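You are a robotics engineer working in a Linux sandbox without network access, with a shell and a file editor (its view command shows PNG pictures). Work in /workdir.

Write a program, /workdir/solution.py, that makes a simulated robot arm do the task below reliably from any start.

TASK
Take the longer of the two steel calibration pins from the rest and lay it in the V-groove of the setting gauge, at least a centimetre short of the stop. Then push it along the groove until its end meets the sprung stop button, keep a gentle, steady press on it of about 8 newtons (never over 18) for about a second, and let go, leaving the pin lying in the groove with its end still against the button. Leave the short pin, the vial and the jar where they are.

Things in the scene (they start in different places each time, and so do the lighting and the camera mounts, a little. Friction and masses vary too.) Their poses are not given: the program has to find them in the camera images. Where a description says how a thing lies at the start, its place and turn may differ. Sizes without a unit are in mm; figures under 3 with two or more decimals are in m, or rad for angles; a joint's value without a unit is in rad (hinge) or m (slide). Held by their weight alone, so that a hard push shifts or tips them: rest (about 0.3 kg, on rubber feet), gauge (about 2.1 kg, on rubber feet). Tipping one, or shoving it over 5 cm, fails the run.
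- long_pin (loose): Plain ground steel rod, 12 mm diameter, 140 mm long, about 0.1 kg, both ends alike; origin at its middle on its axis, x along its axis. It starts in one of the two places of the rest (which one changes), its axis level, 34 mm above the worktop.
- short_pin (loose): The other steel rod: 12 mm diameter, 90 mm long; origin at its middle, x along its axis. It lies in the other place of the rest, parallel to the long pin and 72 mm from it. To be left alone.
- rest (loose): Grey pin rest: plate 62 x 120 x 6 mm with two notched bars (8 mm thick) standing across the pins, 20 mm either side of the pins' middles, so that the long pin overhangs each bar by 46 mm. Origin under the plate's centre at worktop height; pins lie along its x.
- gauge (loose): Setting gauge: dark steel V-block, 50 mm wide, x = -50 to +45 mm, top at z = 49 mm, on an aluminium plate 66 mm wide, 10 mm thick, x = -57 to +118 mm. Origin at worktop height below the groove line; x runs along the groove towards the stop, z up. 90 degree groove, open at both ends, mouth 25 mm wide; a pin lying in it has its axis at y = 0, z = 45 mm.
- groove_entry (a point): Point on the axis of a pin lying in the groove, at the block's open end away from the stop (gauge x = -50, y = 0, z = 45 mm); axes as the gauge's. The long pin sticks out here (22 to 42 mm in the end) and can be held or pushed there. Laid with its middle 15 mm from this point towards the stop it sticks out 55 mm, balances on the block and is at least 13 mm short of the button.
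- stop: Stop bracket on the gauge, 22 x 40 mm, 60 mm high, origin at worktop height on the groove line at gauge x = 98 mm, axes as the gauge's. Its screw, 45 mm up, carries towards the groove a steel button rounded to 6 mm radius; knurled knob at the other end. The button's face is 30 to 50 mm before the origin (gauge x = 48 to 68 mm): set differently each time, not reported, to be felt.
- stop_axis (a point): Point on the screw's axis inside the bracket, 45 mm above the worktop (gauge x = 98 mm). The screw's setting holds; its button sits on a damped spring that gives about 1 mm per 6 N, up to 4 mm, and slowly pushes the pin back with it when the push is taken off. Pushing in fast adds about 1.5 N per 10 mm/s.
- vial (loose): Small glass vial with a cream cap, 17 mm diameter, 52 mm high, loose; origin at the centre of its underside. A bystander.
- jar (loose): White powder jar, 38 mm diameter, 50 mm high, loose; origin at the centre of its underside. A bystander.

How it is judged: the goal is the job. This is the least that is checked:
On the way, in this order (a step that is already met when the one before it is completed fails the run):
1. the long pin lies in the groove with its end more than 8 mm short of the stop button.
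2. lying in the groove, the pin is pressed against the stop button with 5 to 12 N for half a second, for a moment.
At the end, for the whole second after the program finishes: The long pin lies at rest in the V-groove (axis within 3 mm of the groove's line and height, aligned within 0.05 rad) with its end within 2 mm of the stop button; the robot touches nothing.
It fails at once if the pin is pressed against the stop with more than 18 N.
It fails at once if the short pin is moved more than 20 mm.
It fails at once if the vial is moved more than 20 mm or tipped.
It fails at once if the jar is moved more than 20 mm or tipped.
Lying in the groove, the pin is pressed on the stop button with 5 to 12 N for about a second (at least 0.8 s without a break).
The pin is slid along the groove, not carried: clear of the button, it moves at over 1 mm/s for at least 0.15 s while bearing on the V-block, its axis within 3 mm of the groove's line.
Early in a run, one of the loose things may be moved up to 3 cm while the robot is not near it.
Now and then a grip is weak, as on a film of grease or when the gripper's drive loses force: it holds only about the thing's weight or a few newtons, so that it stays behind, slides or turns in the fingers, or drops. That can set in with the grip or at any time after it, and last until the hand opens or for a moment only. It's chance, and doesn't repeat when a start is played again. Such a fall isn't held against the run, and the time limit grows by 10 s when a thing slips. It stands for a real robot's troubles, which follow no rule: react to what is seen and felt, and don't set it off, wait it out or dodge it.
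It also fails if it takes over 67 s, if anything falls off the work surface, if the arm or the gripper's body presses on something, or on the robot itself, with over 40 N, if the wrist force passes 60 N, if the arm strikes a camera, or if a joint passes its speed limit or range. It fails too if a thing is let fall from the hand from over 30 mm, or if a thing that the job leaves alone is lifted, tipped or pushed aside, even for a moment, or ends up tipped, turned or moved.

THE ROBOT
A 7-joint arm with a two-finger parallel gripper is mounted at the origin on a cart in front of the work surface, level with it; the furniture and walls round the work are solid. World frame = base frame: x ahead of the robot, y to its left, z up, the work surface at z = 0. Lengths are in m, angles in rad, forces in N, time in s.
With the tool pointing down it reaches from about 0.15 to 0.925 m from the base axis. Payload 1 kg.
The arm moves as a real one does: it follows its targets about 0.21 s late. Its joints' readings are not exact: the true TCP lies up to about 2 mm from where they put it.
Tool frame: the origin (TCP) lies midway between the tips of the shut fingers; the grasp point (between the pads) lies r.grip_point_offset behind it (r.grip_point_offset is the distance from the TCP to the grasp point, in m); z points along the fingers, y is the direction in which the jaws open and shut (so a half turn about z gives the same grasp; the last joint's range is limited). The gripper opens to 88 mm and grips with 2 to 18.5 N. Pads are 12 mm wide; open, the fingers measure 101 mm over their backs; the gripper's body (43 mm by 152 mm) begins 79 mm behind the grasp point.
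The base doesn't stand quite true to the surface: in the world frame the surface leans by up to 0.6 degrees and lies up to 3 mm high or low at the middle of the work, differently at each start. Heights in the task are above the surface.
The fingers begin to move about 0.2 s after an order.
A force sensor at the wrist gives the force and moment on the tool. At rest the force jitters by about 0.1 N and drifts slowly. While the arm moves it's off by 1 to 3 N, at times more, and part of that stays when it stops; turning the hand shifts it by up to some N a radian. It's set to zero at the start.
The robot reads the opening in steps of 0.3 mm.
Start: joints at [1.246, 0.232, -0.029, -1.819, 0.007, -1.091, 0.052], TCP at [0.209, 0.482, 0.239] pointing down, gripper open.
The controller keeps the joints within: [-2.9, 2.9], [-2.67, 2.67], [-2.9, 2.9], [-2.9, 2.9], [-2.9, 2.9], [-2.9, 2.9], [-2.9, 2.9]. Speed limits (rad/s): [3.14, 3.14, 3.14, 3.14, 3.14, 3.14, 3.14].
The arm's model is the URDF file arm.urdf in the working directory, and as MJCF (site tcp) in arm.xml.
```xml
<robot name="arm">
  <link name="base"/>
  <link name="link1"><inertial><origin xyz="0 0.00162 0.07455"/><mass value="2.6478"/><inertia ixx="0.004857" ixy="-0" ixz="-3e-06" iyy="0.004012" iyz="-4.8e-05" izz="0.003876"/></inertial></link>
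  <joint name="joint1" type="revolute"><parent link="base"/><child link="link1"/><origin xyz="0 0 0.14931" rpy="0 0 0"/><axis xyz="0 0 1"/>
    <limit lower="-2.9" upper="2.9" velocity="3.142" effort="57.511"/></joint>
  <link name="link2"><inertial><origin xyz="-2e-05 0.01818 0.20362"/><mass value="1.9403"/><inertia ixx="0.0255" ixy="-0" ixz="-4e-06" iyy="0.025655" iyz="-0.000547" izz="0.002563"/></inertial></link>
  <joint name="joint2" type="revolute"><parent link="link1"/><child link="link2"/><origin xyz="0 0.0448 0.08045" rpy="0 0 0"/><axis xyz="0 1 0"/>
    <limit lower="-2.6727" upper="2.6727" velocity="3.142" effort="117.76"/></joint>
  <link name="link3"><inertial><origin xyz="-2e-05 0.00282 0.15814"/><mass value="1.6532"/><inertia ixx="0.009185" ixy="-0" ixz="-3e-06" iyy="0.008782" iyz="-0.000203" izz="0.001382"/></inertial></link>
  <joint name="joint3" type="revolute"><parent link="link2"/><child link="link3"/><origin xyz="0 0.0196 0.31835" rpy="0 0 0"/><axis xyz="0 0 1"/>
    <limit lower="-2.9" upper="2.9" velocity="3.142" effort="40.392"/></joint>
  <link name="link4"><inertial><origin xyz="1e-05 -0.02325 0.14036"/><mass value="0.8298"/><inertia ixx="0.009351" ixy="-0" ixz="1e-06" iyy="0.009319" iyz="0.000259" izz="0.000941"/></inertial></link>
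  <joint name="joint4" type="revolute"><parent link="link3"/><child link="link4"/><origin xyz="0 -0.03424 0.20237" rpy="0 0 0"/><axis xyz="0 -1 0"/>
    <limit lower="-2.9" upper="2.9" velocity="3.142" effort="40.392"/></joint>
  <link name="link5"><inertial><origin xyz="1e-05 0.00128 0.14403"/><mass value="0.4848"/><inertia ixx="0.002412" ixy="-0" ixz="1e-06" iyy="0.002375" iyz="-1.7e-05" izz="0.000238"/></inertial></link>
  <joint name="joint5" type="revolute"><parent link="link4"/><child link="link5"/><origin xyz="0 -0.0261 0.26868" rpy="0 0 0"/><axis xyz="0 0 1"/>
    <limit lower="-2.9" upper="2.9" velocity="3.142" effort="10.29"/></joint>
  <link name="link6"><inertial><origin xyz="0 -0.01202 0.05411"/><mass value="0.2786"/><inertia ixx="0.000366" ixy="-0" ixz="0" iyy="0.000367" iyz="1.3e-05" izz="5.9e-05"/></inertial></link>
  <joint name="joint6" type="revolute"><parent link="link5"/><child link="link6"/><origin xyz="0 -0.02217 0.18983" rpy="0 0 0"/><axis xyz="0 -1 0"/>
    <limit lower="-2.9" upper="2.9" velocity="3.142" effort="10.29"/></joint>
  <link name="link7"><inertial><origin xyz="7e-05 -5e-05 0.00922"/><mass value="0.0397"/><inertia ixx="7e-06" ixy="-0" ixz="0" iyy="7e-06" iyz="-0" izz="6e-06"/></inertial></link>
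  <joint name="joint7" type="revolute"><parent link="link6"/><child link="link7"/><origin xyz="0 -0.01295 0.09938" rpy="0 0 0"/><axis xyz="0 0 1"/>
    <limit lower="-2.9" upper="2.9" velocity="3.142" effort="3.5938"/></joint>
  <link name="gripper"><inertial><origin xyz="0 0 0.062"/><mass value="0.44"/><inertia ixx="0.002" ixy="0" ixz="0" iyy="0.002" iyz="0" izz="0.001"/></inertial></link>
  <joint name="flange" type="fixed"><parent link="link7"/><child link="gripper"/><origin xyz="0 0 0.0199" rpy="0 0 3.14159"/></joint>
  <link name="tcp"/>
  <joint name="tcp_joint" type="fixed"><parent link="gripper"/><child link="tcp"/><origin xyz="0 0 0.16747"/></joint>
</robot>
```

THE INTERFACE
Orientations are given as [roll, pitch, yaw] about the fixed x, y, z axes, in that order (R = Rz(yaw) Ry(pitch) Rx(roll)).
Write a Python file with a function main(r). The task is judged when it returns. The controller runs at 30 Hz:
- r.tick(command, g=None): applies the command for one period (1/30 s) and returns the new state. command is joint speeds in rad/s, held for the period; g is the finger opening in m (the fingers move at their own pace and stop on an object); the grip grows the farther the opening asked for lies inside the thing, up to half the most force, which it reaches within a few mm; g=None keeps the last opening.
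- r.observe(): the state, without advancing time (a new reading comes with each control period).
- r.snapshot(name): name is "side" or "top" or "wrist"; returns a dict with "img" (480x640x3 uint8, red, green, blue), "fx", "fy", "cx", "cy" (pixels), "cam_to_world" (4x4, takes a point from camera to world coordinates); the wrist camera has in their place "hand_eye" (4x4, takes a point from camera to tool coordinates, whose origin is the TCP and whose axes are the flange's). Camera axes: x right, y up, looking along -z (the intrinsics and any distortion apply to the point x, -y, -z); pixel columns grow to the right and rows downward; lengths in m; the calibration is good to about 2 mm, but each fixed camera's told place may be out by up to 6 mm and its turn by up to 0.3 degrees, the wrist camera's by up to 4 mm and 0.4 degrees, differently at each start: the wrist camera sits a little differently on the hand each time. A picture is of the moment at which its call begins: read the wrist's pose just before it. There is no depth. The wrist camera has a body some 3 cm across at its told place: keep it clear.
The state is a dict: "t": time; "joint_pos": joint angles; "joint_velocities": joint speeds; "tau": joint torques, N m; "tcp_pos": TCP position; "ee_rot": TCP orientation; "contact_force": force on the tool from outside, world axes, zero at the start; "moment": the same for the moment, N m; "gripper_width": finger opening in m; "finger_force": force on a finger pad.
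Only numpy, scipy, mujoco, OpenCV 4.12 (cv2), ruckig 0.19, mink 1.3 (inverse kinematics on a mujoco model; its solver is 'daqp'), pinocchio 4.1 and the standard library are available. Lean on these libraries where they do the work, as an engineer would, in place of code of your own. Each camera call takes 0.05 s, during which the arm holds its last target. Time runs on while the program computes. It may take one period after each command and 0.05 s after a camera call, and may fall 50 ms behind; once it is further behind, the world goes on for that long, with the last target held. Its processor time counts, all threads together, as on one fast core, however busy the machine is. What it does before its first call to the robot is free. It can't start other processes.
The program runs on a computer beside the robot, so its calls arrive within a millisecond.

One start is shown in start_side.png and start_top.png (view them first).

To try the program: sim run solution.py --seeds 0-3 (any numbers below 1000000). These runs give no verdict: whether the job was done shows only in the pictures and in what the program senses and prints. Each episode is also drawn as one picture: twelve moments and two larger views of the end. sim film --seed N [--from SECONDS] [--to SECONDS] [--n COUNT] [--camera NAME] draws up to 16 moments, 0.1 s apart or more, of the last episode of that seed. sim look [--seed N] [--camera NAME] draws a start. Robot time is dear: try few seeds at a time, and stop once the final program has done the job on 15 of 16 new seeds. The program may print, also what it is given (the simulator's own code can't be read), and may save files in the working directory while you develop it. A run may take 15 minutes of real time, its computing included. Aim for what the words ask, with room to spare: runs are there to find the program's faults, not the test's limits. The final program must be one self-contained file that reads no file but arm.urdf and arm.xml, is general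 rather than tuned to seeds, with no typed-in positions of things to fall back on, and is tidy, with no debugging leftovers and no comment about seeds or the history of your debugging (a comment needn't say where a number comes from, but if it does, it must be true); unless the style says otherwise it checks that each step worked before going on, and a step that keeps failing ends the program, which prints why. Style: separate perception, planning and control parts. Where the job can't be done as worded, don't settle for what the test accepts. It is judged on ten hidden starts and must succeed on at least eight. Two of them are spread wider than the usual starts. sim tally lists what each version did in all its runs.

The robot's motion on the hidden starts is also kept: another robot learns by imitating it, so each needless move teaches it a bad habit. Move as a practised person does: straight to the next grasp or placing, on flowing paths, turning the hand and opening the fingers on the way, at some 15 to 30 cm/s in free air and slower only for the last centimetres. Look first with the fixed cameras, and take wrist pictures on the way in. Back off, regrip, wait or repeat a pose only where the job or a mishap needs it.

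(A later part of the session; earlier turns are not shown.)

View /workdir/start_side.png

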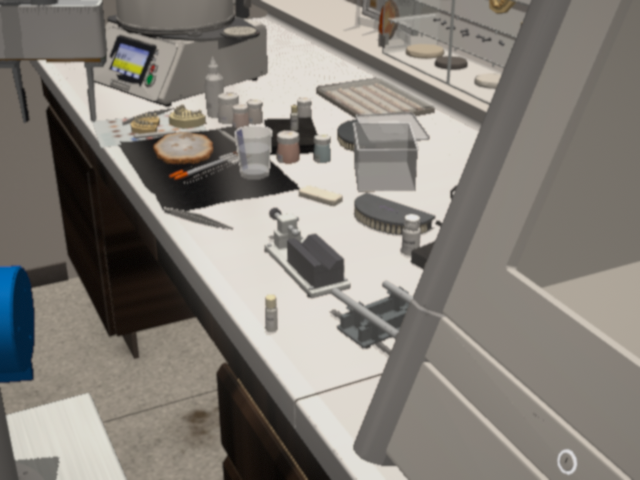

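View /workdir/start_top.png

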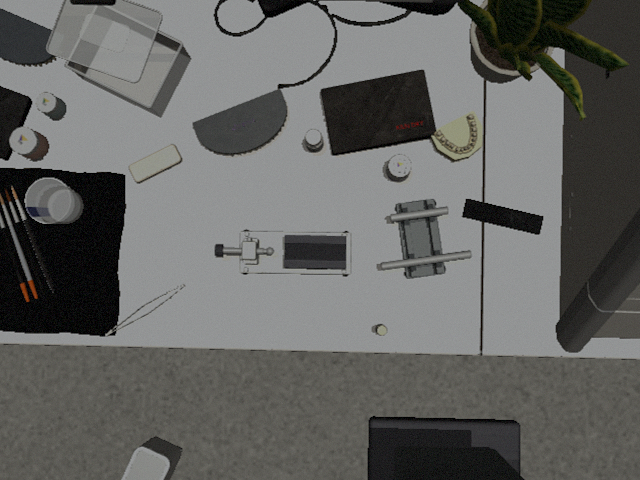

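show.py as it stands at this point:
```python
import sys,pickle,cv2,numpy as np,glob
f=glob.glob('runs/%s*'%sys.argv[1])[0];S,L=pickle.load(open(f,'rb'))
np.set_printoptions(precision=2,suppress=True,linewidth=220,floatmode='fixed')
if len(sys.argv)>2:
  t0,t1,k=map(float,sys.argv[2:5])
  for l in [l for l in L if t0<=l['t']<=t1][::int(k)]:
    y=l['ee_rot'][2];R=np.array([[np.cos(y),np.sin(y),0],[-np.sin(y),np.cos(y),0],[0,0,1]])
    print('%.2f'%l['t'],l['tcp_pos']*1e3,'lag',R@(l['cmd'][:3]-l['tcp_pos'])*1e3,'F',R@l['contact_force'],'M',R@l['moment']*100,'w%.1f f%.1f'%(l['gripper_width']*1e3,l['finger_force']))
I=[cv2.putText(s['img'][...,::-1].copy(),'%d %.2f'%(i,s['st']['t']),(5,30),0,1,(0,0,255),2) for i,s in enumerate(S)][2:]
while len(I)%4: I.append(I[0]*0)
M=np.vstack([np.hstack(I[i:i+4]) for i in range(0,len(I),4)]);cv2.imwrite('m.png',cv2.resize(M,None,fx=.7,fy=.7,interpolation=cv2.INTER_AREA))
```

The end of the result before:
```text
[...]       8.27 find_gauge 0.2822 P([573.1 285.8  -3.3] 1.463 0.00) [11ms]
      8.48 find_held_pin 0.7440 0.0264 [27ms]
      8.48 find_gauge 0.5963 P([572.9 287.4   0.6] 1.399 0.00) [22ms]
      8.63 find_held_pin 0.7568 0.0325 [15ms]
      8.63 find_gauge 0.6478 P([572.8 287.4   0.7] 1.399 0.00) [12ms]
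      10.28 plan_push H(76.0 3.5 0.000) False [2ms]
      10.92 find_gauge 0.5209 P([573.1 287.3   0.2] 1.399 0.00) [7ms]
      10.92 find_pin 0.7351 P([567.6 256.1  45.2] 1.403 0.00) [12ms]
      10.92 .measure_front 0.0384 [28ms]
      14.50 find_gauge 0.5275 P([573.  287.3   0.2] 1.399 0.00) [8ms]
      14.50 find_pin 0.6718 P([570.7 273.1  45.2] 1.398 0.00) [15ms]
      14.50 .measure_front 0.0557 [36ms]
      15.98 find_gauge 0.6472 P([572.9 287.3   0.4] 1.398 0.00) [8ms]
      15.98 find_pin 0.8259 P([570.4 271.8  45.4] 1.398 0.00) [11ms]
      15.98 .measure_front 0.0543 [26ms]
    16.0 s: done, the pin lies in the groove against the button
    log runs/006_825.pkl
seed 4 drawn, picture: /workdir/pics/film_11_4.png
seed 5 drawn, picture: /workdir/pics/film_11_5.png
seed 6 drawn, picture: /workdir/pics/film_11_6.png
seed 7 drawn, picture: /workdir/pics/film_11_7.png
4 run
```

```bash
cd /workdir; python3 show.py 004; cp m.png m0.png; python3 show.py 007 6.2 8.6 2; cp m.png m1.png;python3 show.py 006 3.9 6.7 2; cat > lever.py <<'E'
import pickle,glob,numpy as np,sys
for f in sorted(glob.glob('runs/*.pkl'))[int(sys.argv[1]):]:
    S,L=pickle.load(open(f,'rb'));t=np.array([l['t'] for l in L]);y=L[-1]['ee_rot'][2];u=np.array([np.cos(y),np.sin(y),0]);v=np.array([-u[1],u[0],0])
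    F=np.array([l['contact_force'] for l in L]);M=np.array([l['moment']@v for l in L]);X=np.array([l['tcp_pos']@u for l in L])
    k=M>M.max()-.25
    if M.max()<.9: print(f,'no press');continue
    i=np.argmax(M>M.max()-.9)-22;b=slice(i-8,i);dM=M[k].mean()-M[b].mean();dF=(F[k].mean(0)-F[b].mean(0));f_=(M-M[b].mean())/.18
    print(f,'F %.1f Fy %.1f Fz %.1f dM %.2f lever %.3f peak %.1f  t>5N %.2f'%(-dF@u,dF@v,dF[2],dM,dM/(-dF@u),f_.max(),np.ptp(t[f_>5])))
E
python3 lever.py 3
```

View /workdir/m0.png

View /workdir/m1.png

```text
6.22 [505.50 246.86  60.66] lag [ 8.58 11.47 -2.49] F [-0.07  0.80 -1.19] M [3.75 3.19 0.33] w11.6 f9.2
6.29 [501.68 251.34  60.28] lag [ 5.43  8.58 -5.29] F [-0.15  1.02 -1.36] M [2.59 4.32 0.93] w11.6 f9.2
6.41 [497.52 255.22  58.30] lag [ 2.48  4.12 -3.55] F [-0.35  0.30 -1.28] M [3.23 4.77 0.70] w11.6 f9.2
6.47 [496.25 256.35  57.48] lag [ 1.62  2.74 -3.33] F [-0.32  0.28 -0.97] M [1.72 0.54 0.30] w11.6 f9.2
6.54 [495.33 257.04  56.80] lag [ 1.16  1.78 -5.28] F [-0.45  0.45 -0.89] M [7.99 3.94 4.15] w11.6 f9.3
6.61 [494.96 257.51  55.71] lag [ 0.82  1.39 -7.52] F [-0.47  0.58 -0.96] M [7.39 4.41 2.52] w11.6 f9.3
6.67 [494.69 257.94  53.81] lag [ 0.52  1.10 -8.92] F [-0.58  0.20 -0.39] M [6.08 5.33 3.13] w11.6 f9.3
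6.74 [494.21 258.59  51.17] lag [ 0.02  0.58 -8.47] F [-0.89  0.80 -0.48] M [5.16 4.43 1.85] w11.6 f9.3
6.81 [493.75 259.05  48.25] lag [-0.36  0.07 -5.57] F [-0.37  0.60 -0.70] M [4.45 4.59 1.24] w11.6 f9.3
6.88 [493.43 259.10  45.83] lag [-0.37 -0.25 -2.68] F [-0.08  0.35 -1.05] M [3.10 3.55 0.98] w11.6 f9.3
6.94 [493.33 259.03  44.42] lag [-0.28 -0.34 -1.80] F [-0.27  0.46 -1.05] M [3.74 2.64 1.24] w11.6 f9.3
7.01 [493.44 258.98  43.74] lag [-0.24 -0.21 -1.79] F [-0.30  0.47 -0.82] M [3.98 3.24 0.29] w11.6 f9.3
7.08 [493.60 258.92  43.25] lag [-0.21 -0.05 -1.96] F [-0.43  0.65 -0.83] M [4.16 2.42 0.94] w11.6 f9.3
7.14 [493.68 258.87  42.70] lag [-0.16  0.04 -2.08] F [-0.48  0.58 -0.85] M [4.00 2.40 1.82] w11.6 f9.3
7.21 [493.69 258.83  42.07] lag [-0.12  0.06 -2.12] F [-0.40  0.74 -0.68] M [4.67 2.52 1.79] w11.6 f9.3
7.28 [493.69 258.79  41.40] lag [-0.08  0.06 -2.12] F [-0.69  0.47 -0.51] M [4.33 3.67 1.68] w11.6 f9.3
7.34 [493.69 258.75  40.72] lag [-0.03  0.07 -2.10] F [-0.40  0.72 -0.70] M [5.02 2.66 1.51] w11.6 f9.3
7.41 [493.68 258.71  40.04] lag [ 0.00  0.06 -2.08] F [-0.59  0.48 -0.68] M [4.06 1.72 0.79] w11.6 f9.3
7.47 [493.50 258.72  39.40] lag [ 0.02 -0.11 -2.11] F [-0.47  1.12  0.27] M [17.33  3.50  0.93] w11.6 f9.3
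7.54 [493.36 258.79  38.75] lag [-0.02 -0.26 -2.13] F [-0.51  1.57  0.63] M [22.03  4.77  1.90] w11.6 f9.3
7.61 [493.41 258.81  38.12] lag [-0.05 -0.22 -2.17] F [-0.66  1.39  0.75] M [22.14  4.90  2.36] w11.6 f9.3
7.67 [493.45 258.82  37.46] lag [-0.06 -0.17 -2.17] F [-0.53  1.55  0.72] M [22.83  5.10  2.79] w11.6 f9.3
7.74 [493.47 258.84  36.77] lag [-0.09 -0.16 -2.15] F [-0.38  1.70  0.69] M [24.34  4.55  2.43] w11.6 f9.3
7.81 [493.48 258.84  36.06] lag [-0.08 -0.14 -2.11] F [-0.38  1.66  0.88] M [25.05  3.71  2.54] w11.6 f9.3
7.88 [493.50 258.82  35.37] lag [-0.06 -0.12 -2.08] F [-0.62  1.58  0.78] M [24.98  3.56  2.42] w11.6 f9.3
7.94 [493.51 258.81  34.68] lag [-0.05 -0.10 -2.06] F [-0.36  1.53  0.78] M [25.36  3.83  3.26] w11.6 f9.3
8.01 [493.52 258.79  34.00] lag [-0.03 -0.09 -2.05] F [-0.20  1.56  0.85] M [25.11  3.19  2.82] w11.6 f9.3
8.07 [493.53 258.78  33.32] lag [-0.02 -0.08 -1.91] F [-0.34  1.56  0.97] M [26.22  2.64  2.89] w11.6 f9.3
8.14 [493.54 258.75  32.66] lag [ 0.01 -0.07 -1.27] F [-0.32  1.60  0.70] M [27.10  2.44  2.77] w11.6 f9.3
8.21 [493.54 258.73  32.13] lag [ 0.03 -0.06 -0.74] F [-0.37  1.76  0.98] M [25.79  2.50  2.68] w11.6 f9.3
8.28 [493.54 258.71  31.79] lag [ 0.05 -0.05 -0.41] F [-0.23  1.75  0.73] M [26.05  1.74  2.68] w11.6 f9.3
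8.34 [493.55 258.70  31.61] lag [ 0.05 -0.05 -0.22] F [-0.30  1.78  0.79] M [27.39  2.90  3.14] w11.6 f9.3
8.41 [493.89 258.70  31.54] lag [ 0.01  0.29 -0.15] F [-0.15  0.17 -0.24] M [1.00 1.78 0.28] w13.7 f0.0
8.47 [494.11 258.55  31.48] lag [ 0.13  0.53 -0.04] F [-0.18  0.22  0.17] M [1.07 1.41 0.16] w19.1 f0.0
8.54 [494.13 258.47  31.46] lag [0.20 0.56 1.27] F [-0.10  0.34  0.05] M [ 1.94  1.56 -0.33] w20.6 f0.0
3.92 [551.71 117.11  32.56] lag [ 0.01 -0.03 -7.08] F [0.84 1.10 0.16] M [ 1.49 -3.38 -0.49] w29.9 f0.0
3.98 [551.55 117.04  29.45] lag [ 0.02 -0.20 -3.98] F [ 0.96  0.48 -0.15] M [ 0.89 -3.53 -1.28] w29.9 f0.0
4.10 [551.80 116.98  27.17] lag [ 0.17  0.01 -1.70] F [ 1.19  0.85 -0.00] M [ 2.23 -3.09  0.03] w29.9 f0.0
4.17 [551.98 116.98  26.73] lag [ 0.23  0.17 -1.25] F [1.08 0.89 0.09] M [ 1.61 -2.58 -0.68] w29.9 f0.0
4.23 [552.05 117.00  26.48] lag [ 0.24  0.25 -1.01] F [1.21 0.76 0.04] M [ 2.07 -3.05 -0.40] w26.1 f0.0
4.30 [552.06 117.04  26.33] lag [ 0.21  0.28 -0.86] F [1.21 0.96 0.06] M [ 2.05 -2.53 -0.48] w15.7 f0.0
4.37 [551.93 117.00  26.23] lag [ 0.20  0.13 -0.76] F [1.08 0.82 0.61] M [ 3.86 -2.17 -0.22] w11.6 f9.2
4.43 [551.94 117.00  26.21] lag [ 0.19  0.15 -0.69] F [1.23 1.03 0.84] M [ 7.45 -2.58 -0.05] w11.6 f9.3
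4.50 [551.95 117.01  26.19] lag [0.16 0.16 0.62] F [1.18 1.14 0.92] M [ 8.39 -2.53 -0.23] w11.6 f9.2
4.57 [551.95 117.01  26.19] lag [0.14 0.16 5.05] F [1.04 1.05 1.09] M [ 8.79 -2.45 -0.12] w11.6 f9.2
4.63 [551.77 117.01  26.34] lag [ 0.04 -0.01 12.14] F [ 1.01 -0.17 -0.18] M [-14.96   2.16  -2.26] w11.6 f9.3
4.70 [550.45 117.06  28.14] lag [-0.52 -1.22 18.34] F [ 0.71  0.39 -0.41] M [-5.69  0.33 -3.58] w11.6 f7.5
4.77 [550.07 117.44  32.65] lag [-1.03 -1.43 21.63] F [ 2.15  0.38 -0.80] M [-6.07 -6.38 -3.00] w11.6 f7.2
4.83 [550.35 117.17  39.15] lag [-0.72 -1.26 22.80] F [ 1.31  1.07 -0.96] M [1.85 0.58 0.04] w11.6 f9.2
4.95 [551.59 116.57  51.58] lag [ 0.32 -0.34 11.15] F [ 1.05  0.69 -0.45] M [ 1.39 -0.08  0.00] w11.6 f9.2
5.02 [552.15 116.73  56.70] lag [0.40 0.24 3.30] F [ 1.31  0.64 -0.23] M [ 1.34 -0.64  0.12] w11.6 f9.2
5.08 [552.35 116.90  59.31] lag [ 0.33  0.49 -4.28] F [ 1.43  0.68 -0.33] M [ 0.84 -0.70 -0.23] w11.6 f9.2
5.15 [552.21 116.95  59.58] lag [ 0.25  0.37 -9.89] F [ 1.08  0.81 -0.72] M [ 2.21 -0.52  0.16] w11.6 f9.2
5.22 [552.80 117.23  58.39] lag [  0.23   1.03 -14.03] F [ 1.06  0.81 -0.47] M [ 1.52 -1.08 -0.42] w11.6 f9.2
5.28 [553.54 116.98  55.23] lag [  0.75   1.63 -16.20] F [ 0.96  0.96 -0.68] M [ 1.89  0.22 -0.29] w11.6 f9.2
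5.35 [553.16 116.79  50.44] lag [  0.81   1.20 -16.60] F [ 0.61  0.91 -1.05] M [1.62 0.45 0.05] w11.6 f9.2
5.42 [552.53 116.98  45.03] lag [  0.41   0.69 -14.71] F [ 1.20  0.53 -0.78] M [ 1.48 -0.34 -0.36] w11.6 f9.2
5.48 [552.05 117.13  39.84] lag [  0.11   0.30 -10.36] F [ 1.24  0.73 -1.16] M [ 1.23 -0.46 -0.64] w11.6 f9.2
5.55 [551.66 117.11  35.68] lag [-0.01 -0.07 -6.21] F [ 1.37  0.81 -0.76] M [ 4.00 -1.85  1.15] w11.6 f9.2
5.62 [551.40 116.97  33.02] lag [ 0.03 -0.37 -3.55] F [ 1.04  1.26 -0.18] M [ 9.44 -3.06  2.01] w11.6 f9.2
5.68 [551.57 116.82  31.68] lag [ 0.23 -0.26 -2.60] F [0.86 1.23 0.22] M [11.93 -5.64  2.66] w11.6 f9.2
5.75 [551.76 116.78  31.00] lag [ 0.34 -0.10 -3.19] F [1.17 1.49 0.84] M [16.62 -7.64  4.57] w11.6 f9.2
5.82 [552.03 116.81  30.38] lag [ 0.40  0.16 -3.91] F [1.08 1.58 0.88] M [14.05 -7.29  3.47] w11.6 f9.2
5.88 [552.28 116.83  29.53] lag [ 0.49  0.40 -4.01] F [0.97 1.01 0.88] M [ 9.32 -3.82  2.88] w11.6 f9.3
5.95 [552.41 116.84  28.49] lag [ 0.52  0.53 -3.02] F [0.89 1.34 0.63] M [ 6.85 -1.46  1.34] w11.6 f9.3
6.02 [552.40 116.85  27.54] lag [ 0.51  0.52 -2.07] F [0.60 0.85 0.92] M [ 4.86 -0.18  1.10] w11.6 f9.3
6.08 [552.23 116.81  26.93] lag [ 0.48  0.34 -1.46] F [0.65 1.50 1.91] M [14.53 -0.50 -0.82] w11.6 f9.2
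6.15 [552.15 116.78  26.71] lag [ 0.48  0.26 -1.24] F [0.93 1.69 3.31] M [21.56 -2.42 -0.90] w11.6 f9.2
6.22 [552.17 116.78  26.66] lag [ 0.49  0.28 -1.19] F [0.97 2.14 3.83] M [25.72 -1.97 -1.21] w11.6 f9.2
6.28 [552.18 116.78  26.61] lag [ 0.49  0.29 -1.13] F [0.84 2.41 4.38] M [29.23 -1.65 -0.04] w11.6 f9.2
6.35 [552.32 117.02  26.31] lag [ 0.32  0.51 -0.84] F [0.98 0.66 0.14] M [ 1.81 -2.60 -0.44] w13.7 f0.0
6.42 [552.02 117.48  25.71] lag [-0.21  0.39 -0.24] F [1.24 0.78 0.18] M [ 2.31 -3.46  0.11] w19.1 f0.0
6.48 [551.84 117.56  25.43] lag [-0.36  0.26  0.05] F [1.29 0.76 0.24] M [ 1.51 -2.84  0.08] w20.6 f0.0
6.55 [551.82 117.55  25.37] lag [-0.35  0.24  0.10] F [1.18 0.61 0.21] M [ 1.70 -2.85 -0.44] w20.9 f0.0
6.62 [551.83 117.53  25.36] lag [-0.33  0.24  0.11] F [1.13 0.76 0.32] M [ 1.81 -2.48 -0.55] w20.9 f0.0
runs/003_993.pkl F 6.5 Fy 0.9 Fz 2.0 dM 1.19 lever 0.184 peak 6.9  t>5N 1.65
runs/004_888.pkl F 7.4 Fy 1.7 Fz 4.3 dM 1.36 lever 0.184 peak 7.8  t>5N 1.68
runs/005_583.pkl F 7.7 Fy 0.3 Fz 4.1 dM 1.38 lever 0.179 peak 7.8  t>5N 1.62
runs/006_825.pkl F 7.5 Fy 0.7 Fz 3.4 dM 1.32 lever 0.176 peak 7.6  t>5N 1.65
runs/007_578.pkl F 7.6 Fy 0.8 Fz 3.6 dM 1.35 lever 0.178 peak 7.7  t>5N 1.65
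```

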